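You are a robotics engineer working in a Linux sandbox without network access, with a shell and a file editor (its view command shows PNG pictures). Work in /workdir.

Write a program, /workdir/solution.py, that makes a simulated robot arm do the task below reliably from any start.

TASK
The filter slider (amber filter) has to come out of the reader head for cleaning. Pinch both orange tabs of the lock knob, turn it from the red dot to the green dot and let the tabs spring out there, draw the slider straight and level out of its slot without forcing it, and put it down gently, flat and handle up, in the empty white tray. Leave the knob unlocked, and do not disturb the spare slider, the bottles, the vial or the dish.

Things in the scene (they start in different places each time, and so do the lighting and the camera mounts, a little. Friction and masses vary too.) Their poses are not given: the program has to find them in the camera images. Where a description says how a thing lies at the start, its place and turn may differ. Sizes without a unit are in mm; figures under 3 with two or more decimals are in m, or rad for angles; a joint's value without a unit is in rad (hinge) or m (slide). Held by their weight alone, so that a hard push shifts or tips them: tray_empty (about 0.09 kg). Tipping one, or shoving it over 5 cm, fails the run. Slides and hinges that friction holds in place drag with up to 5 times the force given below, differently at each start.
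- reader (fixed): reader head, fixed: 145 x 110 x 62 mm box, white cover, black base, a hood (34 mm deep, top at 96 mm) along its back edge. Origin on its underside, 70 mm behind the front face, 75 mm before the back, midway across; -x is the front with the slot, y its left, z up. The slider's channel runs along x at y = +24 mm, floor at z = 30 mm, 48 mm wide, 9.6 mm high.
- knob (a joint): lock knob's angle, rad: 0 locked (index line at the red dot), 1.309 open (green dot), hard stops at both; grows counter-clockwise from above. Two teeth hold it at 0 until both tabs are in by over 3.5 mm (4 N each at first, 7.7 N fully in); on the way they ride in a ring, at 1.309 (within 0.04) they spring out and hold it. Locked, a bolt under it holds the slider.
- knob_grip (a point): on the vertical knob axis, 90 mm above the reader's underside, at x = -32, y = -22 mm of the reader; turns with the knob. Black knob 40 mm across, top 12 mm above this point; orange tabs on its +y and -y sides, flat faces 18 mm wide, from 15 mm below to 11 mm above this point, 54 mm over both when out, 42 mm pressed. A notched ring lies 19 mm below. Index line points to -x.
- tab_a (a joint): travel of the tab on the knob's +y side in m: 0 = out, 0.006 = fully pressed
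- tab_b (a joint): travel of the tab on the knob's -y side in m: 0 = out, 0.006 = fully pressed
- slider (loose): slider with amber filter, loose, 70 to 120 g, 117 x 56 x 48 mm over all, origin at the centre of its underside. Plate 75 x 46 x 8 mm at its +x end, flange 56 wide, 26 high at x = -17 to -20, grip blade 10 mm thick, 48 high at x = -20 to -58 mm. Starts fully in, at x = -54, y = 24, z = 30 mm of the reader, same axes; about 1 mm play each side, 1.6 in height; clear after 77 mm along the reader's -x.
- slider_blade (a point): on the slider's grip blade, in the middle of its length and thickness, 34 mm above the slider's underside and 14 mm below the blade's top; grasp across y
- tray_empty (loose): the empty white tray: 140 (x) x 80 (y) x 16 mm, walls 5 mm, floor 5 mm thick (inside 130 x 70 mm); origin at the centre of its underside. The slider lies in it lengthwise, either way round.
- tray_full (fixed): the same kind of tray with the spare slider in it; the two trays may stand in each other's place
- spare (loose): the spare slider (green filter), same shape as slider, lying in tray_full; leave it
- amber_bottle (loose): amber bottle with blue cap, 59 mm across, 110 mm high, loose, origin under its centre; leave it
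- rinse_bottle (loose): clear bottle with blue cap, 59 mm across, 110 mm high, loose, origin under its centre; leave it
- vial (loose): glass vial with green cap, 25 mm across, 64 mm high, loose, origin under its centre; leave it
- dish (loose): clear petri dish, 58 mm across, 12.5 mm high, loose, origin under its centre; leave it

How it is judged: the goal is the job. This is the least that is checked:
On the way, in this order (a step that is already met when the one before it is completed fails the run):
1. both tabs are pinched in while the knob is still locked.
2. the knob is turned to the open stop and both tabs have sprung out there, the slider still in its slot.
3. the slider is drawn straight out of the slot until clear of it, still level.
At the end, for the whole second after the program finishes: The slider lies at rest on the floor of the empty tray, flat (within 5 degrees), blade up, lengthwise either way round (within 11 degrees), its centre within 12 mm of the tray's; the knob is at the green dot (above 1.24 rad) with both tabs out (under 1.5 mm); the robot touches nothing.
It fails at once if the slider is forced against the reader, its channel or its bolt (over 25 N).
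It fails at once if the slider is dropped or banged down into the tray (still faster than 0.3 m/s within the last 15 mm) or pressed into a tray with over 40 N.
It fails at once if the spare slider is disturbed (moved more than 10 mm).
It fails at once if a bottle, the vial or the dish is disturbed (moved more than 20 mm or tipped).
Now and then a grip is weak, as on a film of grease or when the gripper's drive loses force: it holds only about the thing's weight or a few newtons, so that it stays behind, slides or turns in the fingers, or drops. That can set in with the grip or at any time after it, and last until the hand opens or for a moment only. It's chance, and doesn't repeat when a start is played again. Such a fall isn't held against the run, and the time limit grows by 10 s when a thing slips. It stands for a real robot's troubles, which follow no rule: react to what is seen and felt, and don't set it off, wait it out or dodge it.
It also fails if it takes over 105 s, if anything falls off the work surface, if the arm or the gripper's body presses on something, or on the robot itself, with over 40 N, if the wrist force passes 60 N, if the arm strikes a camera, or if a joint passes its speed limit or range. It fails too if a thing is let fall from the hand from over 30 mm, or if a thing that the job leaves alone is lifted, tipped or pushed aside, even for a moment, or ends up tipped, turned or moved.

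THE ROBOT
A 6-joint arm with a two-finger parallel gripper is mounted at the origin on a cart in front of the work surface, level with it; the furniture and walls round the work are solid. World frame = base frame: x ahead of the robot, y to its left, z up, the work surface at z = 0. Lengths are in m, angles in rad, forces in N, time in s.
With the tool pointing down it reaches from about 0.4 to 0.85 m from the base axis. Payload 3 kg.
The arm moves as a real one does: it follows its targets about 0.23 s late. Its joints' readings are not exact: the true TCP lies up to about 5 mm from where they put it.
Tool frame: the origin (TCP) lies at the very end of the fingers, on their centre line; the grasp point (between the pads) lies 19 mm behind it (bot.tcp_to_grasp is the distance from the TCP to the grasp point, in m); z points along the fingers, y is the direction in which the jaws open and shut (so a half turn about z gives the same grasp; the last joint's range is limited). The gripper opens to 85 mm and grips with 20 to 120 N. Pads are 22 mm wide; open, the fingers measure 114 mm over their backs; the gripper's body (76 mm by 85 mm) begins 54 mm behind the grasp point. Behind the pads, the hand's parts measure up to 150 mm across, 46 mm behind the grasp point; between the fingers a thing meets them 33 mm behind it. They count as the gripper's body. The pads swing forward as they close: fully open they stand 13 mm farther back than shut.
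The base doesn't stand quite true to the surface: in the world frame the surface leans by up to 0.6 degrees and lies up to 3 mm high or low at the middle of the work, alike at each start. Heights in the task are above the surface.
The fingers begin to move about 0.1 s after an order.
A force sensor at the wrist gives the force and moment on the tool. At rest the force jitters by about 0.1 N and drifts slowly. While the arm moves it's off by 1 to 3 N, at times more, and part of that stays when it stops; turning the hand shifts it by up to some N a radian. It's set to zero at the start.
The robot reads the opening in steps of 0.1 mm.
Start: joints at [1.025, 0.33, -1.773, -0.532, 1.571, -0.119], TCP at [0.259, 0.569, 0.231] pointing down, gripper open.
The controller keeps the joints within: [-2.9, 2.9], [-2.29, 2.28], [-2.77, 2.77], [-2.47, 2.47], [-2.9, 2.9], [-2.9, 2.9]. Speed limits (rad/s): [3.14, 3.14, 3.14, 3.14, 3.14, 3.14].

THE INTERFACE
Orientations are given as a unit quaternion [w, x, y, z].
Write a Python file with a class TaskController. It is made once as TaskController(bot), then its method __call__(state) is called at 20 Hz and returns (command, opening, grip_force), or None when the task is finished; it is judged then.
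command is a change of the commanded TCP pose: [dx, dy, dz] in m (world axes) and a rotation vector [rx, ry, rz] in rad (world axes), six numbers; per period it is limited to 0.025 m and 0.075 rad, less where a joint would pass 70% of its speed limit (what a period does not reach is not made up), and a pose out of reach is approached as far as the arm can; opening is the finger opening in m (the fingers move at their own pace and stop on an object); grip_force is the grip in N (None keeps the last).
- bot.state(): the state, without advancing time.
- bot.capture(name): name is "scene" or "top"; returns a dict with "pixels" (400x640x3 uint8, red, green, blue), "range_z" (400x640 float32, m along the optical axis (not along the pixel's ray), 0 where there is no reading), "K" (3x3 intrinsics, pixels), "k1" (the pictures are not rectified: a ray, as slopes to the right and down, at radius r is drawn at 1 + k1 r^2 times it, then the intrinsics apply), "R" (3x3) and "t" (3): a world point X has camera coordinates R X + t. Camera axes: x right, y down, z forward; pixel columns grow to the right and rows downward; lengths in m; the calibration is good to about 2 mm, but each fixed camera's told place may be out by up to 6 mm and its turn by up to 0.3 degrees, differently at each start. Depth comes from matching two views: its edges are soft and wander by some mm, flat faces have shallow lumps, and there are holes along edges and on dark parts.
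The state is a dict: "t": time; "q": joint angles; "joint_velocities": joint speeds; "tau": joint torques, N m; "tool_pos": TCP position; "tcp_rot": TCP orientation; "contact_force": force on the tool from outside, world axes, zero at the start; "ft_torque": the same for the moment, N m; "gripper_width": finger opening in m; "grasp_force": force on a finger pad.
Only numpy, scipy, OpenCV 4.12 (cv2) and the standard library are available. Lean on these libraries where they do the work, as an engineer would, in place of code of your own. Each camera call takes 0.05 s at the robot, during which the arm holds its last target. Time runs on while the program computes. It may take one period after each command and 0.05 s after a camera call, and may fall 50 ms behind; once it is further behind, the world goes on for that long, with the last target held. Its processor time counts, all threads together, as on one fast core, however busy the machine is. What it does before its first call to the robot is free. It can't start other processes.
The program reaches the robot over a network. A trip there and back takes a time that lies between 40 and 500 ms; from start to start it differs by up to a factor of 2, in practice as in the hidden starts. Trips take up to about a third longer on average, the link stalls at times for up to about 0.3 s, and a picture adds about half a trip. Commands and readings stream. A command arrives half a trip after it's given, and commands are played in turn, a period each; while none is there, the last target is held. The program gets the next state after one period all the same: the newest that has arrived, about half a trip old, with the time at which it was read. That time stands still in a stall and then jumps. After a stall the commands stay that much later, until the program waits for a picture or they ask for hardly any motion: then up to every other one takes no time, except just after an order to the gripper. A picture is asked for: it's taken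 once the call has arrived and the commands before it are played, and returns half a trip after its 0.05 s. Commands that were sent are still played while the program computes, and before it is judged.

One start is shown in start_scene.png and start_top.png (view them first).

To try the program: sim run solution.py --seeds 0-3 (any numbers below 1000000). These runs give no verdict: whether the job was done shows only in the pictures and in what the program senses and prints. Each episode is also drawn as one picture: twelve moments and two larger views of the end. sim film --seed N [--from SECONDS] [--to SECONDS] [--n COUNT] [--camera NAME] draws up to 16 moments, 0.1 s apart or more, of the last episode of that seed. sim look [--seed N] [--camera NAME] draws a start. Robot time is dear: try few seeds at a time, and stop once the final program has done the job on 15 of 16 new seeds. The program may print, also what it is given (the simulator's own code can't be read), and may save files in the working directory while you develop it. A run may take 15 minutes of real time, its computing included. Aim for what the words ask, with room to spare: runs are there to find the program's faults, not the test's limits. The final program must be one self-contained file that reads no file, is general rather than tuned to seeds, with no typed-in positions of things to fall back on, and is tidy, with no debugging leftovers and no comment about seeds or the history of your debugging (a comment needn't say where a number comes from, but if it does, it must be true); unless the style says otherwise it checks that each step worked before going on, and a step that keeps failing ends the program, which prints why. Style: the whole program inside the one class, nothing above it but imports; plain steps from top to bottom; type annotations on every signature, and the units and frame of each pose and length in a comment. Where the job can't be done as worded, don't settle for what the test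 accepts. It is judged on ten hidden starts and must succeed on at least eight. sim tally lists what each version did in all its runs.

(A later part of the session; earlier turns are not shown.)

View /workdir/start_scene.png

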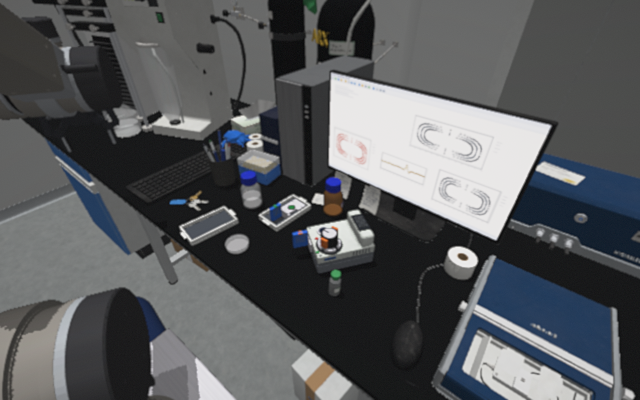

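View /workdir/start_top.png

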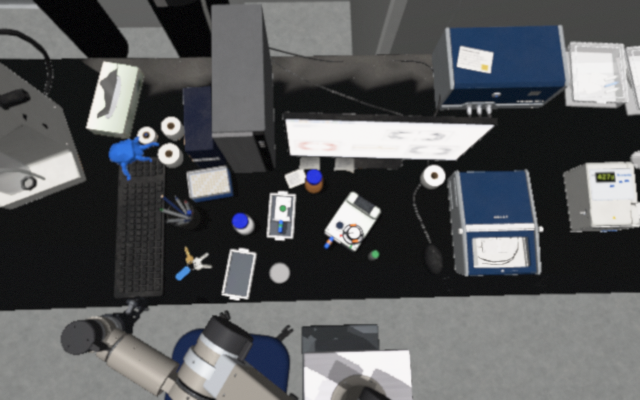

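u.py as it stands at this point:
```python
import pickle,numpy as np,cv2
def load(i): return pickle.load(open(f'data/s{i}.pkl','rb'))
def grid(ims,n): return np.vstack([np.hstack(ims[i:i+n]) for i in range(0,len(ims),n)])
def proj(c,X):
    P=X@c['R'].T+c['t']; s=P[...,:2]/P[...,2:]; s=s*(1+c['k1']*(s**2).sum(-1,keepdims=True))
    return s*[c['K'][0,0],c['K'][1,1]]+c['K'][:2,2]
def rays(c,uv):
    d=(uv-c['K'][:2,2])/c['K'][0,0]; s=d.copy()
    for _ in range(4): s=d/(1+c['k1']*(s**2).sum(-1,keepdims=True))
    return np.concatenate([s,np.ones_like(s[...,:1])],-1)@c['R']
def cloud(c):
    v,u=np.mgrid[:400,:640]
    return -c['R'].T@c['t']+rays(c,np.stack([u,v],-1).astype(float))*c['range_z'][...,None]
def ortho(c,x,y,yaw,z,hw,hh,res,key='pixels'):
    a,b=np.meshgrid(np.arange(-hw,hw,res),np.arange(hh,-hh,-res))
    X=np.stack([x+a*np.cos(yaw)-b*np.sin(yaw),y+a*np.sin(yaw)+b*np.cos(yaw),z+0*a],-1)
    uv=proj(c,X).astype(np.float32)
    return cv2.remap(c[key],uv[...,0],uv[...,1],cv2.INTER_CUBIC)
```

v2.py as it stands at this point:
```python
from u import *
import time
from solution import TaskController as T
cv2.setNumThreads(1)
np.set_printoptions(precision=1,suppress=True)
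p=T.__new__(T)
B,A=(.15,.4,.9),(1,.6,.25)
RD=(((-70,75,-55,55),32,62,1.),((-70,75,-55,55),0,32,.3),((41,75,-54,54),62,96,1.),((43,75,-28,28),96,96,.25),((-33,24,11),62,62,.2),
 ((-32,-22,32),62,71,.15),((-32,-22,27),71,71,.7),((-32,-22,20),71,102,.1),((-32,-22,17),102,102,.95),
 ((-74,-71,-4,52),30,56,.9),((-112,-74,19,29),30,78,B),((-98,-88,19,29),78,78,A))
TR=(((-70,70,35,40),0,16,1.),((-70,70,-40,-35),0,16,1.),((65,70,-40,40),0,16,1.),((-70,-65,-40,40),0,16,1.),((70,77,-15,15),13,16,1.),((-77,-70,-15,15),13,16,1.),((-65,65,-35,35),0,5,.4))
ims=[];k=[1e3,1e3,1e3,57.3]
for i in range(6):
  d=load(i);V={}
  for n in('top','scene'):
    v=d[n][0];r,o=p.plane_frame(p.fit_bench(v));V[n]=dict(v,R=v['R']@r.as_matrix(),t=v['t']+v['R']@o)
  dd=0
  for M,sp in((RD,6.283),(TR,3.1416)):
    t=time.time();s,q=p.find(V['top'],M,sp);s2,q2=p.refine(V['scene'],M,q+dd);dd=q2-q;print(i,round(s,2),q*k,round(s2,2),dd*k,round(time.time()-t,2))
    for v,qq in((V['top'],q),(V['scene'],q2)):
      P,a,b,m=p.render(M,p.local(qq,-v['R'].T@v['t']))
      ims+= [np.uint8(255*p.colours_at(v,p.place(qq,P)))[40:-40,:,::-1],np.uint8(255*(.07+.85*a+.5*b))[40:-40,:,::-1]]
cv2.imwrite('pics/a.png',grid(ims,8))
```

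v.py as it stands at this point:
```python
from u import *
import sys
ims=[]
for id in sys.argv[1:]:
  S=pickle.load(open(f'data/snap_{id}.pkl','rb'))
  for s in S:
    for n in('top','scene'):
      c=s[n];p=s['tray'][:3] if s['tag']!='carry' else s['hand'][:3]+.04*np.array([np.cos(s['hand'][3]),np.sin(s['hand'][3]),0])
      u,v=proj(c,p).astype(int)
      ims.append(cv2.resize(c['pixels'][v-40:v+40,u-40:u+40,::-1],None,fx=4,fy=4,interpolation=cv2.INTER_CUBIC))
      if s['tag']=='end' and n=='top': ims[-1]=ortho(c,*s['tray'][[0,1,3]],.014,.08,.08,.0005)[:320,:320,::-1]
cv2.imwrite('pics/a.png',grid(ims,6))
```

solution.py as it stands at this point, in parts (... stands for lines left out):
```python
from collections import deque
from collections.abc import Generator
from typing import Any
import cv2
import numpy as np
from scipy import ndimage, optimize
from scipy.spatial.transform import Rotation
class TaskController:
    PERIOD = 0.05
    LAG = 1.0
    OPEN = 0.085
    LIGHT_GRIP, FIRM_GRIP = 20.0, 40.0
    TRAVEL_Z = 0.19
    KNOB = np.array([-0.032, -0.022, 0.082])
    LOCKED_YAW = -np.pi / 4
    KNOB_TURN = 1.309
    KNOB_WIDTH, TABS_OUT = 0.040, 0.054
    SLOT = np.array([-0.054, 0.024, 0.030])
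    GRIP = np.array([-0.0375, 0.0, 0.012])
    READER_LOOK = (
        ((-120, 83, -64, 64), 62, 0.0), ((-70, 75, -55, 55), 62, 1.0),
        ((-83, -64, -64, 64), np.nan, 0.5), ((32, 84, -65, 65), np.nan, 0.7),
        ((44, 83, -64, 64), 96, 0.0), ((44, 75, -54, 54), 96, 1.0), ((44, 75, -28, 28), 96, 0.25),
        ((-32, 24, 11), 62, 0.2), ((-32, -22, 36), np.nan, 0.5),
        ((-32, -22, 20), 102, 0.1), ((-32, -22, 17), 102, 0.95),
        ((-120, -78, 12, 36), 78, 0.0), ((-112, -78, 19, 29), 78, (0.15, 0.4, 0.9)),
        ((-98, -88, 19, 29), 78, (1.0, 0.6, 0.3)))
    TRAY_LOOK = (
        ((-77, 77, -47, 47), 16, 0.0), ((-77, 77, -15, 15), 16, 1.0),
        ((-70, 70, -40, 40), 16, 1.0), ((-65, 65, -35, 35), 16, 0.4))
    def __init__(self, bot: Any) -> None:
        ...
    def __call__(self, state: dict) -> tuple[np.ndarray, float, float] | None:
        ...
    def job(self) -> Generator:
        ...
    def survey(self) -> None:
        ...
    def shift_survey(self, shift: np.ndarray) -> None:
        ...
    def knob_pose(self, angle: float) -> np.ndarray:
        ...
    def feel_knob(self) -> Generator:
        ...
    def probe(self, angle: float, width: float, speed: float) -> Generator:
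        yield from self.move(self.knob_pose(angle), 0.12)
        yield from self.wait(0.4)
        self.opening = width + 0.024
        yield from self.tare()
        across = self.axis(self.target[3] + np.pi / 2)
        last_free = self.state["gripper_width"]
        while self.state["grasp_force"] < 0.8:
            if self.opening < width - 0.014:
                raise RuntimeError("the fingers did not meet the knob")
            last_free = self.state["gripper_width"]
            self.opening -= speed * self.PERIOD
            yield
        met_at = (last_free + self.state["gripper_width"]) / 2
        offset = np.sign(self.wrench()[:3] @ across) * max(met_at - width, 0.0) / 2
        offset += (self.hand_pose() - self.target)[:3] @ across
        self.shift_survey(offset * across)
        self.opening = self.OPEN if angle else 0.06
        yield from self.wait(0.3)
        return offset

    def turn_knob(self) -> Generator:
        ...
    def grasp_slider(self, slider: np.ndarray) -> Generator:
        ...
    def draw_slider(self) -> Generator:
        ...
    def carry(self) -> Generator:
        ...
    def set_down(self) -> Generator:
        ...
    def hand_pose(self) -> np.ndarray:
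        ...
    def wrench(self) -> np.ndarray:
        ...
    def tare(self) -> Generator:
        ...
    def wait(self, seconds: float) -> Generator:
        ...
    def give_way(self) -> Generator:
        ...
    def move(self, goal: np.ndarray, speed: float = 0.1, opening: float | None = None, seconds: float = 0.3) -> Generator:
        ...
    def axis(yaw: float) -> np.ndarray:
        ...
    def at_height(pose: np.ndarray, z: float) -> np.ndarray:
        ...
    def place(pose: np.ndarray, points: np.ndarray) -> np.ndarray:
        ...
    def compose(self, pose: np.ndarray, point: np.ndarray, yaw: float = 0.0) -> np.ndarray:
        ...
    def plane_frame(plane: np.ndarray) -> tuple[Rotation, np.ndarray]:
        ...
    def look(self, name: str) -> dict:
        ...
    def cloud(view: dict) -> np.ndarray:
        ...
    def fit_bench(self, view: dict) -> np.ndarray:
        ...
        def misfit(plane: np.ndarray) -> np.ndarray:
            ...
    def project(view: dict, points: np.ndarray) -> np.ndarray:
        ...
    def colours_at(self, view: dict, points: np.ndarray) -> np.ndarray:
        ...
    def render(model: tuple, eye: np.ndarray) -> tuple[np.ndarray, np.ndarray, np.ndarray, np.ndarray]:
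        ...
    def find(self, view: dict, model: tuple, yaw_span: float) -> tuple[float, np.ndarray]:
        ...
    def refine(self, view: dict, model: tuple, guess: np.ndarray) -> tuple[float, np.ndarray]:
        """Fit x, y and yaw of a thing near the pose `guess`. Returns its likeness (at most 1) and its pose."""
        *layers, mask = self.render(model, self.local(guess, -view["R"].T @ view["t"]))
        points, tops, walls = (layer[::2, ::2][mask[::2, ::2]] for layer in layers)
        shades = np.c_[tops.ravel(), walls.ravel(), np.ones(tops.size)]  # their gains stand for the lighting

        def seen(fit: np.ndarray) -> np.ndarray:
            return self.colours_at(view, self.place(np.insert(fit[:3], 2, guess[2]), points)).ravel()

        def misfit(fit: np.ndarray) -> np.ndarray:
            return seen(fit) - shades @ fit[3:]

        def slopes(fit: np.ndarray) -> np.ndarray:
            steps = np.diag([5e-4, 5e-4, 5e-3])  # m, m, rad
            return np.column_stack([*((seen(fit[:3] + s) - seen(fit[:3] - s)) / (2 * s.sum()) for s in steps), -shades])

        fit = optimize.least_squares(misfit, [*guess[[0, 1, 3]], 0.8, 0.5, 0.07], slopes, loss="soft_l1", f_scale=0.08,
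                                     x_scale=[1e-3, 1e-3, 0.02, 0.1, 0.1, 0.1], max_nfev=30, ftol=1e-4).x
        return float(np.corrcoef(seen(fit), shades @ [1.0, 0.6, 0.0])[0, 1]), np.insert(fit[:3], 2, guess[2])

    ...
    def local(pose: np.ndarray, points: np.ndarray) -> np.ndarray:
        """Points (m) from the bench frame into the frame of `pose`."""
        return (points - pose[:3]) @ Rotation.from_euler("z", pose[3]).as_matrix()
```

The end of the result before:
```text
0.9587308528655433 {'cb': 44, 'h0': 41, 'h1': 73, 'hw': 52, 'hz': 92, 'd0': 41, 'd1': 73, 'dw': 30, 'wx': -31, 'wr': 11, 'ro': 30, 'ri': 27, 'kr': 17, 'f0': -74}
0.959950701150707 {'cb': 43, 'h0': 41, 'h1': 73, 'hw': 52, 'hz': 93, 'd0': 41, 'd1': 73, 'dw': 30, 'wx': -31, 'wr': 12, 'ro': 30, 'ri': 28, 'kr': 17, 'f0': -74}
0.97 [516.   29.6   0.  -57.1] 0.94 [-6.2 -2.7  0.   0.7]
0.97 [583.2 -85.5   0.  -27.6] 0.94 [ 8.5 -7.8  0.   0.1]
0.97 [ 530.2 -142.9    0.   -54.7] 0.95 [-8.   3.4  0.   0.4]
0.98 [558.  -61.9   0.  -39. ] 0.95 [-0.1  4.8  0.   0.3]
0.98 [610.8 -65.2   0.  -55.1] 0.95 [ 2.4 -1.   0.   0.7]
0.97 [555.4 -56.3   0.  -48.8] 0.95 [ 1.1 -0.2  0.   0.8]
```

```bash
cd /workdir; cat > solution.py <<'E'
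from collections import deque
from collections.abc import Callable, Generator
from typing import Any

import cv2
import numpy as np
from scipy import ndimage, optimize
from scipy.spatial.transform import Rotation


class TaskController:
    """Unlock the reader, draw out its filter slider and lay it in the empty tray.

    The cameras find the things to some mm. The fingers then feel for the knob, which ties the
    pictures to the arm well enough for the slot's 1 mm of play.

    Units are m, rad, N and s unless a comment says mm. A pose is [x, y, z, yaw] and, unless said
    otherwise, lies in the bench frame: the world frame, tilted and raised onto the measured work
    surface. The hand always points down; its pose is that of the TCP. Each step is a generator
    that sets the hand's target and yields once per control period.
    """

    PERIOD = 0.05  # s
    LAG = 1.0  # s, ample time from an order to reading its effect
    TRIES = 4

    # Hand: forces in N, openings in m, TCP heights in m in the bench frame.
    LIGHT_GRIP, FIRM_GRIP, WEAK_GRIP = 20.0, 40.0, 9.0
    WIDE_OPEN, ROUND_TABS, ROUND_BLADE = 0.085, 0.066, 0.028
    TRAVEL_Z, OVER_KNOB_Z = 0.19, 0.125

    # Knob: widths in m as the gripper reads them at first touch, angles in rad.
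    KNOB = np.array([-0.032, -0.022, 0.082])  # m, reader frame: the TCP when on the knob
    KNOB_WIDTH, TABS_OUT, TABS_IN = 0.0397, 0.0553, 0.042
    LOCKED_YAW = -np.pi / 4  # of the locked knob in the reader frame, as the pictures show it
    OPEN_ANGLE = 1.309

    # Slider and tray.
    SLOT = np.array([-0.054, 0.024, 0.030])  # m, reader frame: the slider when fully in
    GRIP = np.array([-0.0375, 0.0, 0.012])  # m, slider frame: the TCP, low and near the flange
    LOOSE_GRIP = np.array([-0.040, 0.0, 0.023])  # m, slider frame: the TCP, above any tray's rim
    FILTER = np.array([0.021, 0.0, 0.008])  # m, slider frame: centre of the amber filter
    CORNERS = np.array([[x, side * y, 0.0] for side in (-1, 1)  # m, slider frame: its outline
                        for x, y in ((0.0585, 0.023), (-0.020, 0.028), (-0.0585, 0.005))])
    FILTER_RADIUS, PLATE_LENGTH, SLOT_HEADROOM, FULL_DRAW = 0.011, 0.075, 0.0016, 0.084  # m
    TRAY_INSIDE = np.array([0.065, 0.035])  # m, tray frame: half the inner length and width
    TRAY_FLOOR, TRAY_RIM, CARRY_Z = 0.005, 0.016, 0.155  # m, bench frame: slider's underside

    # Looks, as upright prisms in mm in each thing's own frame: (outline, bottom, top, colour).
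    # An outline is a box (x0, x1, y0, y1) or a disc (x, y, radius); a colour is grey or RGB.
    BLUE, AMBER = (0.15, 0.4, 0.9), (1.0, 0.55, 0.2)
    READER_LOOK = (
        ((-70, 75, -55, 55), 43, 62, 1.0), ((-70, 75, -55, 55), 0, 43, 0.3),  # cover, base
        ((41, 73, -52, 52), 62, 93, 1.0), ((41, 73, -30, 30), 96, 96, 0.25),  # hood
        ((-31, 24, 12), 62, 62, 0.2),  # window
        ((-32, -22, 30), 62, 71, 0.15), ((-32, -22, 28), 71, 71, 0.8),  # ring
        ((-32, -22, 20), 71, 102, 0.1), ((-32, -22, 17), 102, 102, 0.95),  # knob
        ((-17, -7, 7), 75, 101, AMBER), ((-47, -37, 7), 75, 101, AMBER),  # tabs
        ((-74, -71, -4, 52), 30, 56, 0.9),  # slider's flange
        ((-112, -74, 19, 29), 30, 78, BLUE), ((-98, -88, 19, 29), 78, 78, AMBER))  # its blade
    TRAY_LOOK = (
        ((-70, 70, 35, 40), 0, 16, 1.0), ((-70, 70, -40, -35), 0, 16, 1.0),  # sides
        ((65, 70, -40, 40), 0, 16, 1.0), ((-70, -65, -40, 40), 0, 16, 1.0),  # ends
        ((70, 77, -15, 15), 13, 16, 1.0), ((-77, -70, -15, 15), 13, 16, 1.0),  # lugs
        ((-65, 65, -35, 35), 0, 5, 0.4))  # floor
    SLIDER_LOOK = (
        ((-17, 58, -23, 23), 0, 8, 1.0), ((-4, 26, -23, -16), 8, 8, 0.1),  # plate, notch
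        ((21, 0, 11), 8, 8, AMBER), ((-20, -17, -28, 28), 0, 26, 1.0),  # filter, flange
        ((-58, -20, -5, 5), 0, 48, BLUE), ((-44, -34, -5, 5), 48, 48, AMBER))  # blade

    def __init__(self, bot: Any) -> None:
        cv2.setNumThreads(1)
        self.bot = bot
        self.state = bot.state()
        self.sent_pos = np.array(self.state["tool_pos"])  # m, world frame: the commanded TCP
        self.sent_rot = Rotation.from_quat(self.state["tcp_rot"], scalar_first=True)
        self.bench_rot, self.bench_origin = Rotation.identity(), np.zeros(3)  # m, world frame
        self.target = self.hand_pose()
        self.opening, self.grip_force = self.WIDE_OPEN, self.LIGHT_GRIP
        self.wrenches: deque[np.ndarray] = deque(maxlen=4)  # N and N m, world axes
        self.wrench_zero = np.zeros(6)
        self.cameras: dict[str, dict] = {}  # "R" and "t" (m) from the bench frame to each camera
        self.reader, self.tray = np.zeros(4), np.zeros(4)  # poses
        self.tall_points = np.zeros((0, 3))  # m, bench frame: what the hand's body could meet
        self.hold = np.zeros(4)  # pose of the hand in the frame of the slider it holds
        self.steps = self.job()

    def __call__(self, state: dict) -> tuple[np.ndarray, float, float] | None:
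        self.state = state
        self.wrenches.append(np.r_[state["contact_force"], state["ft_torque"]])
        try:
            next(self.steps)
        except StopIteration:
            return None
        except RuntimeError as reason:
            print(f"Stopped: {reason}.")
            return None
        pos = self.bench_rot.apply(self.target[:3]) + self.bench_origin  # m, world frame
        rot = self.bench_rot * Rotation.from_euler("xz", [np.pi, self.target[3]])
        command = np.r_[pos - self.sent_pos, (rot * self.sent_rot.inv()).as_rotvec()]
        self.sent_pos, self.sent_rot = pos, rot
        return command, self.opening, self.grip_force

    # ------------------------------------------------------------------ the job

    def job(self) -> Generator:
        self.survey()
        yield from self.feel_for_knob()
        yield from self.unlock()
        slider, in_slot = self.compose(self.reader, self.SLOT), True
        for _ in range(self.TRIES):
            held = yield from self.grasp_slider(slider, in_slot)
            if held and in_slot:
                held = yield from self.draw_slider()
            if held:
                in_slot = False
                yield from self.lay_in_tray()
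            yield from self.release_slider()
            view = yield from self.step_aside_and_look()
            slider, in_slot = self.find_slider(view, in_slot)
            _, self.tray = self.find(view, self.TRAY_LOOK, np.pi, near=self.tray)
            if self.lies_in_tray(slider):
                print("Done: the slider lies in the tray and the knob is unlocked.")
                return
            print("The slider is not in the tray; taking it again.")
        raise RuntimeError("the slider did not get into the tray")

    # ------------------------------------------------------------------ 1. look

    def survey(self) -> None:
        """Measure the bench's plane and find the reader and the empty tray in both cameras."""
        views = {name: self.bot.capture(name) for name in ("top", "scene")}
        planes = [self.fit_bench(view) for view in views.values()]
        for (name, view), plane in zip(views.items(), planes):
            rot, origin = self.plane_frame(plane)
            self.cameras[name] = {"R": view["R"] @ rot.as_matrix(), "t": view["t"] + view["R"] @ origin}
            view.update(self.cameras[name])
        self.bench_rot, self.bench_origin = self.plane_frame(np.mean(planes, axis=0))
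        self.target = self.hand_pose()

        likeness, self.reader = self.find(views["top"], self.READER_LOOK, 2 * np.pi)
        if likeness < 0.8:
            raise RuntimeError("the reader is not to be seen")
        likeness, self.tray = self.find(views["top"], self.TRAY_LOOK, np.pi)
        if likeness < 0.6:
            raise RuntimeError("the empty tray is not to be seen")
        points = self.cloud(views["top"])
        self.tall_points = points[(points[:, 2] > 0.085) & (points[:, 2] < 0.4)]

        # Make the cameras agree on the reader, then meet halfway between them.
        _, reader = self.refine(views["scene"], self.READER_LOOK, self.reader)
        gap = (reader - self.reader)[:3]  # m, bench frame
        scene = self.cameras["scene"]
        scene["t"] = scene["t"] + scene["R"] @ gap
        _, tray = self.refine(views["scene"] | scene, self.TRAY_LOOK, self.tray)
        if np.linalg.norm((tray - self.tray)[:2]) < 0.006:
            self.tray = (self.tray + tray) / 2
        self.shift_survey(gap / 2)

    def shift_survey(self, shift: np.ndarray) -> None:
        """Move the cameras and all they have seen by `shift` (m, bench frame)."""
        self.reader[:3] += shift
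        self.tray[:3] += shift
        self.tall_points += shift
        for camera in self.cameras.values():
            camera["t"] = camera["t"] - camera["R"] @ shift

    # ------------------------------------------------------------------ 2. feel for the knob

    def feel_for_knob(self) -> Generator:
        """Touch the knob's round body, then its tabs; again if it was far from where it was seen."""
        yield from self.move(self.at_height(self.knob_pose(np.pi / 2), self.TRAVEL_Z), speed=0.3)
        for _ in range(self.TRIES):
            body_offset = yield from self.touch_knob(np.pi / 2, self.KNOB_WIDTH, 0.007)
            tab_offset = yield from self.touch_knob(0.0, self.TABS_OUT, 0.009)
            if max(abs(body_offset), abs(tab_offset)) < 0.010:
                return
        raise RuntimeError("the fingers could not be centred on the knob")

    def touch_knob(self, angle: float, width: float, rate: float) -> Generator[None, None, float]:
        """Close at `rate` (m/s) until a finger touches, and correct the survey by what that tells.

        `width` (m) is the knob's between the jaws at `angle` (rad). Returns the correction (m).
        """
        self.opening = self.WIDE_OPEN
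        yield from self.wait(0.2)
        yield from self.move(self.knob_pose(angle))
        yield from self.wait(0.3)
        self.opening = width + 0.024
        yield from self.settle()
        free_width = self.state["gripper_width"]
        while self.state["grasp_force"] < 0.8:
            if self.opening < width - 0.016:
                raise RuntimeError("the fingers did not meet the knob")
            free_width = self.state["gripper_width"]
            self.opening -= rate * self.PERIOD
            yield
        across = self.axis(self.target[3] + np.pi / 2)
        slack = max((free_width + self.state["gripper_width"]) / 2 - width, 0.0)  # m
        offset = np.sign(self.wrench()[:3] @ across) * slack / 2 + (self.hand_pose() - self.target)[:3] @ across
        self.shift_survey(offset * across)
        return offset

    def knob_pose(self, angle: float) -> np.ndarray:
        """The hand's pose on the tabs of the knob when that stands at `angle` (rad)."""
        return self.compose(self.reader, self.KNOB, self.LOCKED_YAW + angle)

    # ------------------------------------------------------------------ 3. unlock

    def unlock(self) -> Generator:
        angle, overturn = 0.0, 0.04  # rad; turning a little too far makes sure of the stop
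        for _ in range(self.TRIES):
            pinched = yield from self.pinch_tabs(angle)
            latched = pinched and (yield from self.turn_knob(overturn))
            self.opening = self.ROUND_TABS
            yield from self.wait(0.4)
            if not pinched:
                print("The tabs did not go in; pinching again.")
                continue
            yield from self.move(self.at_height(self.target, self.OVER_KNOB_Z))
            if latched:
                return
            print("The tabs did not spring out at the green dot; turning again.")
            view = yield from self.step_aside_and_look()
            angle, overturn = self.knob_angle(view), 0.10
            yield from self.move(self.at_height(self.knob_pose(angle), self.TRAVEL_Z), speed=0.3)
        raise RuntimeError("the knob would not unlock")

    def pinch_tabs(self, angle: float) -> Generator[None, None, bool]:
        """Press the tabs of the knob at `angle` (rad). Returns whether both are in."""
        self.opening = max(self.opening, self.ROUND_TABS)
        yield from self.move(self.knob_pose(angle))
        yield from self.settle(0.6)
        self.opening = self.TABS_OUT + 0.003
        swing = 0.003  # m that the hand rises, because the pads swing forward as they close
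        yield from self.move(self.target + [0, 0, swing, 0], seconds=1.0, opening=self.TABS_IN + 0.002)
        yield from self.move(self.target, seconds=0.5, opening=self.TABS_IN - 0.012)
        yield from self.wait(self.LAG - 0.2)
        return self.state["gripper_width"] < self.TABS_IN + 0.004 and not self.grip_is_weak()

    def turn_knob(self, overturn: float) -> Generator[None, None, bool]:
        """Turn `overturn` (rad) past the open stop and ease off. Returns whether both tabs sprang out."""
        def in_trouble() -> bool:
            return self.grip_is_weak() or abs(self.wrench()[5]) > 1.5

        stop = self.at_height(self.knob_pose(self.OPEN_ANGLE + overturn), self.target[2])
        yield from self.move(stop, seconds=2.2, unless=in_trouble)
        yield from self.wait(0.5)
        yield from self.move(self.target - [0, 0, 0.002, 0.025], seconds=0.6, opening=self.TABS_OUT - 0.004)
        yield from self.wait(self.LAG)
        # At this opening each tab that is out pushes its pad with 5 N; one in the ring doesn't reach it.
        return 3.6 < self.state["grasp_force"] < self.WEAK_GRIP and abs(stop[3] - self.target[3]) < overturn

    # ------------------------------------------------------------------ 4. grasp the slider

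    def grasp_slider(self, slider: np.ndarray, in_slot: bool) -> Generator[None, None, bool]:
        """Take the slider at pose `slider` by its blade. Returns whether it is held."""
        self.hold = np.r_[self.GRIP if in_slot else self.LOOSE_GRIP, 0.0]
        if not self.wrist_allows(self.hand_for(slider)):
            self.hold[3] = np.pi
        grip = self.hand_for(slider)
        if not in_slot and self.clearance(grip) < -0.005:
            raise RuntimeError("there is no room for the hand where the slider lies")
        # The last 3 mm go the way of the pull, so that the joints need not reverse in the slot.
        run_in = grip + np.r_[0.003 * self.axis(slider[3]), 0.0]
        yield from self.move(self.at_height(run_in, self.target[2]), 0.25, seconds=0.7, opening=self.ROUND_BLADE)
        yield from self.wait(0.2)
        yield from self.move(run_in + [0, 0, 0.018, 0])
        yield from self.move(run_in, speed=0.025)
        yield from self.move(grip, seconds=0.5)
        held = yield from self.close_on_blade()
        if held and in_slot:
            level = self.SLOT[2] + self.GRIP[2] + 0.0007  # m, TCP height: the plate midway up the channel
            while self.target[2] < level and self.wrench()[2] > -6.0:
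                self.target[2] = min(self.target[2] + 0.002 * self.PERIOD, level)
                yield
            yield from self.give_way(0.4)
        return held

    def close_on_blade(self) -> Generator[None, None, bool]:
        """Close softly, anew if the grip is weak. Returns False if the blade isn't between the fingers."""
        for _ in range(self.TRIES):
            self.opening = 0.018
            yield from self.settle()
            while self.opening > 0.007:
                self.opening -= 0.009 * self.PERIOD
                yield from self.give_way(self.PERIOD)
            self.opening = 0.0
            yield from self.give_way(self.LAG)
            if self.hand_is_empty():
                return False
            if not self.grip_is_weak():
                return True
            print("The grip on the blade is weak; gripping again.")
            self.opening = self.ROUND_BLADE
            yield from self.wait(0.5)
        raise RuntimeError("the grip on the blade stays weak")

    # ------------------------------------------------------------------ 5. draw it out

    def draw_slider(self) -> Generator[None, None, bool]:
        """Draw the slider clear of the slot. Returns whether it is out and firmly held."""
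        def can_grip_anew() -> bool:
            return self.grip_is_weak() and self.drawn(self.hand_pose()) < self.PLATE_LENGTH - 0.013

        for _ in range(self.TRIES):
            slipped = yield from self.slide_to(self.FULL_DRAW, unless=can_grip_anew)
            if self.hand_is_empty():
                return False
            if slipped:
                print("The grip went weak in the slot; gripping again.")
                supported = 0.020  # m drawn: the channel alone still holds the slider level
                yield from self.slide_to(min(self.drawn(self.target), supported))
                self.opening = self.ROUND_BLADE
                yield from self.wait(0.5)
                if not (yield from self.close_on_blade()):
                    return False
                continue
            yield from self.wait(0.4)
            behind = self.slider_lag(self.look("scene"))  # m
            yield
            if behind > 0.004 and not self.hand_is_empty():
                print(f"The slider stayed {behind * 1000:.0f} mm behind in the fingers; drawing further.")
                self.hold[0] -= behind
            elif self.grip_is_weak():
                print("The grip is too weak to carry the slider; putting it down.")
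                yield from self.lower_slider(0.0)
                return False
            else:
                return True
        raise RuntimeError("the slider keeps slipping in the fingers")

    def slide_to(self, goal: float, unless: Callable[[], bool] | None = None) -> Generator[None, None, bool]:
        """Move along the slot until `goal` (m) is drawn, pausing while it binds. Returns whether cut short."""
        out = -self.axis(self.reader[3])
        speed, bound_for = 0.0, 0.0  # m/s, s
        while abs(left := goal - self.drawn(self.target)) > 1e-4:
            if unless and unless():
                return True
            if np.linalg.norm(self.wrench()[:3]) < 10.0:
                speed = float(np.clip(speed * 1.07, 0.0015, 0.016))
            else:
                speed, bound_for = 0.0, bound_for + self.PERIOD
            if bound_for > 5.0:
                raise RuntimeError("the slider binds in its slot")
            self.target[:3] += np.clip(left, -speed * self.PERIOD, speed * self.PERIOD) * out
            yield from self.give_way(self.PERIOD)
        return False

    def drawn(self, hand: np.ndarray) -> float:
        """How far (m) the held slider is out of its slot with the hand at pose `hand`."""
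        return self.SLOT[0] + self.hold[0] - self.local(self.reader, hand[:3])[0]

    # ------------------------------------------------------------------ 6. lay it in the tray

    def lay_in_tray(self) -> Generator:
        """Carry the slider over the bottles and lower it onto the tray's floor; break off if it is lost."""
        goal = self.pose_over_tray()
        self.grip_force = self.FIRM_GRIP
        carry_z = self.CARRY_Z + self.hold[2]  # m, TCP height
        yield from self.move(self.at_height(self.target, carry_z), 0.1, unless=self.hand_is_empty)
        yield from self.move(self.at_height(goal, carry_z), 0.2, unless=self.hand_is_empty)
        yield from self.move(goal + [0, 0, 0.055, 0], unless=self.hand_is_empty)
        self.grip_force = self.LIGHT_GRIP
        yield from self.wait(0.3)
        for _ in range(self.TRIES):
            obstacle = yield from self.lower_slider(self.TRAY_FLOOR)
            if obstacle is None:
                return
            print("The slider met the tray's rim; moving over.")
            away = -0.006 * np.sign(obstacle) * (np.abs(obstacle) > [0.045, 0.015])  # m, slider frame
            yield from self.move(self.target + [0, 0, 0.004, 0])
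            yield from self.move(self.hand_for(self.compose(self.held_pose(), np.r_[away, 0.0])), seconds=0.5)
        raise RuntimeError("the slider does not go down into the tray")

    def pose_over_tray(self) -> np.ndarray:
        """The hand's pose for the slider at the tray's origin, the way round that leaves it more room."""
        def merit(hand: np.ndarray) -> tuple[bool, float, float]:
            return self.wrist_allows(hand), min(self.clearance(hand), 0.015), -abs(hand[3] - self.target[3])

        return max((self.hand_for(self.tray + [0, 0, 0, turn]) for turn in (0.0, np.pi)), key=merit)

    def lower_slider(self, floor: float) -> Generator[None, None, np.ndarray | None]:
        """Lower the slider until it rests, at a creep from just above a rim's height.

        Returns where it touches (x, y in m, slider frame) if that is well above `floor` (m), else None.
        """
        start = min(self.TRAY_RIM + 0.004 + self.hold[2], self.target[2])  # m, TCP height
        yield from self.move(self.at_height(self.target, start), 0.03, unless=self.hand_is_empty)
        yield from self.settle()
        while self.wrench()[2] < 5.0:
            if self.hand_is_empty() or self.target[2] < floor + 0.005:
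                return None
            self.target[2] -= 0.002 * self.PERIOD
            yield
        self.target[2] = self.hand_pose()[2]
        if self.target[2] - self.hold[2] < floor + 0.006:
            return None
        yield from self.wait(0.2)
        wrench = np.mean(self.wrenches, axis=0) - self.wrench_zero
        force, moment = Rotation.from_euler("z", -self.held_pose()[3]).apply(wrench.reshape(2, 3))
        depth = 0.197 + self.hold[2]  # m from the wrist's sensor down to the slider's underside
        lever = np.array([-moment[1] - depth * force[0], moment[0] - depth * force[1]]) / max(force[2], 1.0)
        return self.hold[:2] + lever

    def release_slider(self) -> Generator:
        yield from self.wait(0.3)
        yield from self.move(self.target, seconds=0.7, opening=0.022)
        yield from self.wait(0.4)

    # ------------------------------------------------------------------ 7. check by eye

    def step_aside_and_look(self) -> Generator[None, None, dict]:
        """Rise, swing the arm out of the top camera's way and return that camera's view."""
        yield from self.move(self.at_height(self.target, self.TRAVEL_Z))
        bearing = self.bearing(self.target)
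        towards_reader = bearing - 0.5 > self.bearing(self.reader)
        bearing += -0.55 if towards_reader else 0.55
        radius = 0.47  # m from the base axis, near the inner edge of the arm's reach
        yield from self.move(np.r_[radius * self.axis(bearing)[:2], self.TRAVEL_Z, self.target[3]], speed=0.25)
        yield from self.wait(0.4)
        return self.look("top")

    def find_slider(self, view: dict, maybe_in_slot: bool) -> tuple[np.ndarray, bool]:
        """The slider's pose, and whether it is still in the slot."""
        if maybe_in_slot:
            draws = np.arange(0.0, 0.1, 0.001)  # m
            blade_top = self.SLOT + [[x, 0.0, 0.048] for x in (-0.051, -0.039, -0.027)]  # m, reader frame
            colours = self.colours_at(view, self.place(self.reader, blade_top - draws[:, None, None] * [1, 0, 0]))
            rear, mark, front = ndimage.uniform_filter1d(colours[..., 2] - colours[..., 0], 9, axis=0).T
            match = np.minimum(rear, front) - mark  # blue on either side of the amber mark
            drawn = draws[match.argmax()]
            if match.max() > 0.3 and drawn < self.PLATE_LENGTH - 0.004:
                overhang = drawn + 0.021  # m from the slot's mouth to the grip
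                droop = self.SLOT_HEADROOM * overhang / (self.PLATE_LENGTH - drawn) if drawn > 0.015 else 0.0
                return self.compose(self.reader, self.SLOT - [drawn + 0.001, 0.0, min(droop, 0.012)]), True
        likeness, slider = self.find(view, self.SLIDER_LOOK, 2 * np.pi)
        if likeness < 0.55 or not self.is_amber(self.colours_at(view, self.place(slider, self.FILTER[None])))[0]:
            raise RuntimeError("the slider is not to be seen lying handle up")
        return slider, False

    def lies_in_tray(self, slider: np.ndarray) -> bool:
        corners = self.local(self.tray, self.place(slider, self.CORNERS))  # m, tray frame
        return bool(np.all(np.abs(corners[:, :2]) < self.TRAY_INSIDE + 0.002))

    def knob_angle(self, view: dict) -> float:
        """The knob's angle (rad), from where its orange tabs are seen."""
        tabs = np.array([[x, y, 0.014] for x in (-0.006, 0.0, 0.006) for y in (-0.023, 0.023)])  # m, from KNOB
        angles = np.linspace(0.0, self.OPEN_ANGLE, 76)
        colours = self.colours_at(view, np.array([self.place(self.knob_pose(angle), tabs) for angle in angles]))
        return float(angles[(colours[..., 0] - colours[..., 2]).sum(axis=1).argmax()])

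    def slider_lag(self, view: dict) -> float:
        """How far (m) along the slider its filter is seen from where the hand should have it; 0 if hidden."""
        slider = self.held_pose()
        x, y = np.mgrid[-0.02:0.045:0.001, -0.03:0.03:0.001]
        patch = self.FILTER + np.c_[x.ravel(), y.ravel(), np.zeros(x.size)]  # m, slider frame
        amber = patch[self.is_amber(self.colours_at(view, self.place(slider, patch)))]
        if len(amber) < 100:
            return 0.0
        # The fingers may hide the filter's near edge, so go by the far one.
        centre = np.array([np.percentile(amber[:, 0], 99) - self.FILTER_RADIUS, *amber[:, 1:].mean(axis=0)])
        return float(centre[0] - self.FILTER[0])

    # ------------------------------------------------------------------ moving and feeling

    def move(self, goal: np.ndarray, speed: float = 0.12, seconds: float = 0.3, opening: float | None = None,
             unless: Callable[[], bool] | None = None) -> Generator:
        """Ease to the pose `goal` and to `opening` (m) at a mean `speed` (m/s), in no less than `seconds`."""
        start, change = self.target.copy(), goal - self.target
        openings = [self.opening, self.opening if opening is None else opening]
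        seconds = max(seconds, np.linalg.norm(change[:3]) / speed, abs(change[3]) / 0.9)
        for share in np.linspace(0, 1, int(np.ceil(seconds / self.PERIOD)) + 1)[1:]:
            if unless and unless():
                return
            eased = share * share * (3 - 2 * share)
            self.target = start + eased * change
            self.opening = float(np.interp(eased, [0, 1], openings))
            yield

    def give_way(self, seconds: float) -> Generator:
        """Drift with the force on the hand, slowly enough to stay stable over the link's delay."""
        for _ in self.wait(seconds):
            force = self.wrench()[:3]
            compliance = np.array([4e-5, 4e-5, 2.5e-5])  # m/s per N
            self.target[:3] += (force - np.clip(force, -1.5, 1.5)) * compliance * self.PERIOD
            yield

    def settle(self, seconds: float = LAG + 0.1) -> Generator:
        """Wait until the hand stands at its target, then zero the wrist's sensor."""
        yield from self.wait(seconds)
        for _ in self.wait(3.0):
            if np.linalg.norm((self.hand_pose() - self.target)[:3]) < 0.003:
                self.wrench_zero = np.mean(self.wrenches, axis=0)
                return
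            yield
        raise RuntimeError("the arm does not reach its target")

    def wait(self, seconds: float) -> Generator:
        for _ in range(round(seconds / self.PERIOD)):
            yield

    def wrench(self) -> np.ndarray:
        """Force (N) and moment (N m) on the hand since it last settled, world axes."""
        return self.wrenches[-1] - self.wrench_zero

    def grip_is_weak(self) -> bool:
        return self.state["grasp_force"] < self.WEAK_GRIP

    def hand_is_empty(self) -> bool:
        return self.state["gripper_width"] < 0.005

    # ------------------------------------------------------------------ poses

    def hand_pose(self) -> np.ndarray:
        """The hand's pose as last read."""
        to_bench = self.bench_rot.inv()
        x_axis = (to_bench * Rotation.from_quat(self.state["tcp_rot"], scalar_first=True)).apply([1, 0, 0])
        return np.r_[to_bench.apply(self.state["tool_pos"] - self.bench_origin), self.bearing(x_axis)]

    def hand_for(self, slider: np.ndarray) -> np.ndarray:
        """The hand's pose that puts the held slider at pose `slider`, with the least twist of the wrist."""
        hand = self.compose(slider, self.hold[:3], self.hold[3])
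        hand[3] = np.unwrap([self.bearing(hand), hand[3]])[1]
        return hand

    def held_pose(self) -> np.ndarray:
        """The held slider's pose with the hand at its target."""
        return self.compose(self.target - [0, 0, 0, self.hold[3]], -self.hold[:3])

    def wrist_allows(self, hand: np.ndarray) -> bool:
        """Whether the last joint reaches the pose `hand`, with range to spare for stepping aside."""
        return bool(abs(hand[3] - self.bearing(hand)) < 2.25)

    def clearance(self, hand: np.ndarray) -> float:
        """The gap (m) between the hand's body at pose `hand` and tall things, a few stray points aside."""
        half_size = [0.045, 0.065]  # m, hand frame
        gaps = (np.abs(self.local(hand, self.tall_points)[:, :2]) - half_size).max(axis=1)
        return float(np.partition(gaps, 5)[5])

    def compose(self, pose: np.ndarray, point: np.ndarray, yaw: float = 0.0) -> np.ndarray:
        """The pose that lies at `point` (m) and `yaw` (rad) in the frame of `pose`."""
        return np.r_[self.place(pose, point), pose[3] + yaw]

    @staticmethod
    def place(pose: np.ndarray, points: np.ndarray) -> np.ndarray:
        """Points (m) from the frame of `pose` into the bench frame."""
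        return points @ Rotation.from_euler("z", pose[3]).as_matrix().T + pose[:3]

    @staticmethod
    def local(pose: np.ndarray, points: np.ndarray) -> np.ndarray:
        """Points (m) from the bench frame into the frame of `pose`."""
        return (points - pose[:3]) @ Rotation.from_euler("z", pose[3]).as_matrix()

    @staticmethod
    def at_height(pose: np.ndarray, z: float) -> np.ndarray:
        return np.array([pose[0], pose[1], z, pose[3]])

    @staticmethod
    def axis(yaw: float) -> np.ndarray:
        return np.array([np.cos(yaw), np.sin(yaw), 0.0])

    @staticmethod
    def bearing(point: np.ndarray) -> float:
        return float(np.arctan2(point[1], point[0]))

    @staticmethod
    def plane_frame(plane: np.ndarray) -> tuple[Rotation, np.ndarray]:
        """Turn and origin (m, world frame) of a frame on the nearly level plane z = a x + b y + c."""
        return Rotation.from_rotvec([plane[1], -plane[0], 0.0]), np.array([0.0, 0.0, plane[2]])

    # ------------------------------------------------------------------ pictures

    def look(self, name: str) -> dict:
        """A camera's view, calibrated in the bench frame."""
        return self.bot.capture(name) | self.cameras[name]

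    def fit_bench(self, view: dict) -> np.ndarray:
        """The work surface as (a, b, c) of z = a x + b y + c (m, world frame)."""
        points = self.cloud(view)[::7]
        radii = np.hypot(points[:, 0], points[:, 1])
        points = points[(np.abs(points[:, 2]) < 0.03) & (radii > 0.34) & (radii < 1.1)]
        terms = np.c_[points[:, :2], np.ones(len(points))]

        def misfit(plane: np.ndarray) -> np.ndarray:
            return terms @ plane - points[:, 2]

        return optimize.least_squares(misfit, np.zeros(3), loss="cauchy", f_scale=0.003).x

    def find(self, view: dict, look: tuple, yaw_span: float,
             near: np.ndarray | None = None) -> tuple[float, np.ndarray]:
        """Search over `yaw_span` (rad) for a thing on the bench, within the arm's reach or `near` a pose.

        Returns its likeness (at most 1) and its pose.
        """
        points, tops, _, mask = self.render(look, np.array([0.0, 0.0, 100.0]))
        cell, size = 0.005, 50  # m per cell of the plan view; cells across the drawing
        middle = (size - 1) / 2
        low, high = ([0.15, -0.7], [0.95, 0.7]) if near is None else (near[:2] - 0.16, near[:2] + 0.16)
        y, x = np.mgrid[low[1]:high[1]:cell, low[0]:high[0]:cell]  # m, bench frame
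        channels = np.float32([[1 / 3, 2], [1 / 3, -2], [1 / 3, 0]])  # brightness; amber against green
        plan = self.colours_at(view, np.dstack([x, y, np.full(x.shape, points[0, 0, 2])])) @ channels
        stamp = cv2.resize(np.dstack([tops @ channels, mask]), (size, size), interpolation=cv2.INTER_AREA)
        yaws, scores = np.arange(-yaw_span / 2, yaw_span / 2, 0.1), []
        for yaw in yaws:
            turned = cv2.warpAffine(stamp, cv2.getRotationMatrix2D((middle, middle), -np.degrees(yaw), 1), None)
            used = np.uint8(turned[..., 2] > 0.5)
            scores.append(cv2.matchTemplate(plan, turned[..., :2], cv2.TM_CCOEFF_NORMED, mask=used))
        k, row, col = np.unravel_index(np.nan_to_num(scores, posinf=0).argmax(), np.shape(scores))
        guess = np.array([x[row, col] + middle * cell, y[row, col] + middle * cell, 0.0, yaws[k]])
        return self.refine(view, look, guess)

    def refine(self, view: dict, look: tuple, guess: np.ndarray) -> tuple[float, np.ndarray]:
        """Fit x, y and yaw of a thing near the pose `guess`. Returns its likeness (at most 1) and its pose."""
        *layers, mask = self.render(look, self.local(guess, -view["R"].T @ view["t"]))
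        points, tops, walls = (layer[::2, ::2][mask[::2, ::2]] for layer in layers)
        shades = np.c_[tops.ravel(), walls.ravel(), np.ones(tops.size)]  # their gains stand for the lighting

        def seen(fit: np.ndarray) -> np.ndarray:
            return self.colours_at(view, self.place(np.insert(fit[:3], 2, guess[2]), points)).ravel()

        def misfit(fit: np.ndarray) -> np.ndarray:
            return seen(fit) - shades @ fit[3:]

        def slopes(fit: np.ndarray) -> np.ndarray:
            steps = np.diag([5e-4, 5e-4, 5e-3])  # m, m, rad
            by_pose = [(seen(fit[:3] + step) - seen(fit[:3] - step)) / (2 * step.sum()) for step in steps]
            return np.column_stack([*by_pose, -shades])

        fit = optimize.least_squares(misfit, [*guess[[0, 1, 3]], 0.8, 0.5, 0.07], slopes, loss="soft_l1", f_scale=0.08,
                                     x_scale=[1e-3, 1e-3, 0.02, 0.1, 0.1, 0.1], max_nfev=30, ftol=1e-4).x
        return float(np.corrcoef(seen(fit), shades @ [1.0, 0.6, 0.0])[0, 1]), np.insert(fit[:3], 2, guess[2])

    @staticmethod
    def render(look: tuple, eye: np.ndarray) -> tuple[np.ndarray, np.ndarray, np.ndarray, np.ndarray]:
        """Draw a thing as seen from `eye` (m, its frame) on a 1 mm grid level with its first prism's top.

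        Returns the grid's points (m, its frame), the colours of its tops and of its walls, and a mask of
        the thing with a border of bench round it.
        """
        y, x = np.mgrid[-124.5:125, -124.5:125]  # mm, like all lengths below
        eye, level = eye * 1000, look[0][2]
        highest = np.full(x.shape, -1.0)
        tops, walls = np.zeros((2, *x.shape, 3), np.float32)
        for outline, bottom, top, colour in look:
            hit = np.full(x.shape, -2.0)
            for z in np.linspace(bottom, top, (top - bottom) // 3 + 2):
                share = (z - level) / (eye[2] - level)
                u, v = x[:1] + share * (eye[0] - x[:1]), y[:, :1] + share * (eye[1] - y[:, :1])
                if len(outline) == 4:
                    hit[(u > outline[0]) & (u < outline[1]) & (v > outline[2]) & (v < outline[3])] = z
                else:
                    hit[(u - outline[0]) ** 2 + (v - outline[1]) ** 2 < outline[2] ** 2] = z
            shown = hit >= highest
            highest[shown] = hit[shown]
            tops[shown] = (hit[shown, None] == top) * np.array(colour)
            walls[shown] = (hit[shown, None] < top) * np.array(colour)
        mask = cv2.dilate(np.uint8(highest >= 0), np.ones((15, 15))) > 0
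        points = np.dstack([x, y, np.full(x.shape, level)]) / 1000
        return points, cv2.GaussianBlur(tops, (0, 0), 2.5), cv2.GaussianBlur(walls, (0, 0), 2.5), mask

    @staticmethod
    def cloud(view: dict) -> np.ndarray:
        """The view's depth readings as points (m) in the frame that it is calibrated in."""
        rows, cols = np.nonzero(view["range_z"])
        pixels = np.c_[cols, rows].astype(float)[:, None]
        slopes = cv2.undistortPoints(pixels, view["K"], np.array([view["k1"], 0, 0, 0]))[:, 0]
        return (np.c_[slopes, np.ones(len(rows))] * view["range_z"][rows, cols, None] - view["t"]) @ view["R"]

    @staticmethod
    def colours_at(view: dict, points: np.ndarray) -> np.ndarray:
        """The colours (RGB, 0 to 1) that the view shows where `points` (m, bench frame) would be drawn."""
        seen = points @ view["R"].T + view["t"]
        slopes = seen[..., :2] / seen[..., 2:]
        slopes *= 1 + view["k1"] * np.sum(slopes ** 2, axis=-1, keepdims=True)
        cols, rows = np.moveaxis(slopes * np.diag(view["K"])[:2] + view["K"][:2, 2], -1, 0)
        return np.stack([ndimage.map_coordinates(view["pixels"][..., k], [rows, cols], np.float32, order=1)
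                         for k in range(3)], axis=-1) / 255

    @staticmethod
    def is_amber(colours: np.ndarray) -> np.ndarray:
        red, green, blue = np.moveaxis(colours, -1, 0)
        return (red > 0.15) & (red > 1.1 * green) & (red > 1.6 * blue)
E
cat > v2.py <<'E'
from u import *
import time
from solution import TaskController as T
np.set_printoptions(precision=1,suppress=True);k=[1e3,1e3,1e3,57.3]
class Bot:
    def __init__(s,d):s.d=d
    def state(s):return s.d['st']
    def capture(s,n):return dict(s.d[n][1])
for i in range(6):
    p=T(Bot(load(i)));t=time.time();p.survey();p.hold=np.r_[p.GRIP,0]
    print(i,p.reader*k,p.tray*k,[round(p.clearance(p.hand_for(p.tray+[0,0,0,a])),3) for a in(0,np.pi)],p.knob_angle(p.look('top')),p.local(p.reader,p.find_slider(p.look('top'),True)[0][:3])*1e3,round(time.time()-t,1))
for id in '585_47 525_94 555_67'.split():
    S=pickle.load(open(f'data/snap_{id}.pkl','rb'));p.reader=S[0]['reader'];p.tray=S[0]['tray'];p.target=S[0]['hand']
    v=S[-1]['top'];sl,_=p.find_slider(v,True);sc,tr=p.find(v,p.TRAY_LOOK,np.pi,p.tray)
    print(p.slider_lag(S[0]['scene']),p.knob_angle(v),p.refine(v,p.SLIDER_LOOK,sl)[0],(sl-p.tray)*k,(p.refine(v,p.SLIDER_LOOK,sl+[0,0,.005,0])[1]-p.tray)*k,sc,(tr-p.tray)*k,p.lies_in_tray(sl))
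E
OPENBLAS_NUM_THREADS=1 python3 v2.py
```

```text
0 [512.8  28.2   0.  -57. ] [453.6 257.8   0.  -20.2] [0.114, 0.06] 0.0 [-55.  24.  30.] 3.0
1 [587.4 -89.5   0.  -27.6] [659.1 165.9   0.    1.9] [0.014, -0.014] 0.0 [-55.  24.  30.] 2.5
2 [ 526.1 -141.2    0.   -54.7] [507.9 366.3   0.  -14.2] [0.109, 0.104] 0.0 [-55.  24.  30.] 2.5
3 [558.1 -59.4   0.  -38.9] [524.6 306.    0.    0.7] [0.041, 0.041] 0.0 [-55.  24.  30.] 2.7
4 [612.1 -65.9   0.  -55.1] [572.4 137.    0.   -1.1] [0.023, 0.054] 0.0 [-55.  24.  30.] 2.5
Traceback (most recent call last):
  File "/workdir/v2.py", line 11, in <module>
    print(i,p.reader*k,p.tray*k,[round(p.clearance(p.hand_for(p.tray+[0,0,0,a])),3) for a in(0,np.pi)],p.knob_angle(p.look('top')),p.local(p.reader,p.find_slider(p.look('top'),True)[0][:3])*1e3,round(time.time()-t,1))
                                                                                                                                                    ~~~~~~~~~~~~~^^^^^^^^^^^^^^^^^^^^
  File "/workdir/solution.py", line 439, in find_slider
    raise RuntimeError("the slider is not to be seen lying handle up")
RuntimeError: the slider is not to be seen lying handle up
```

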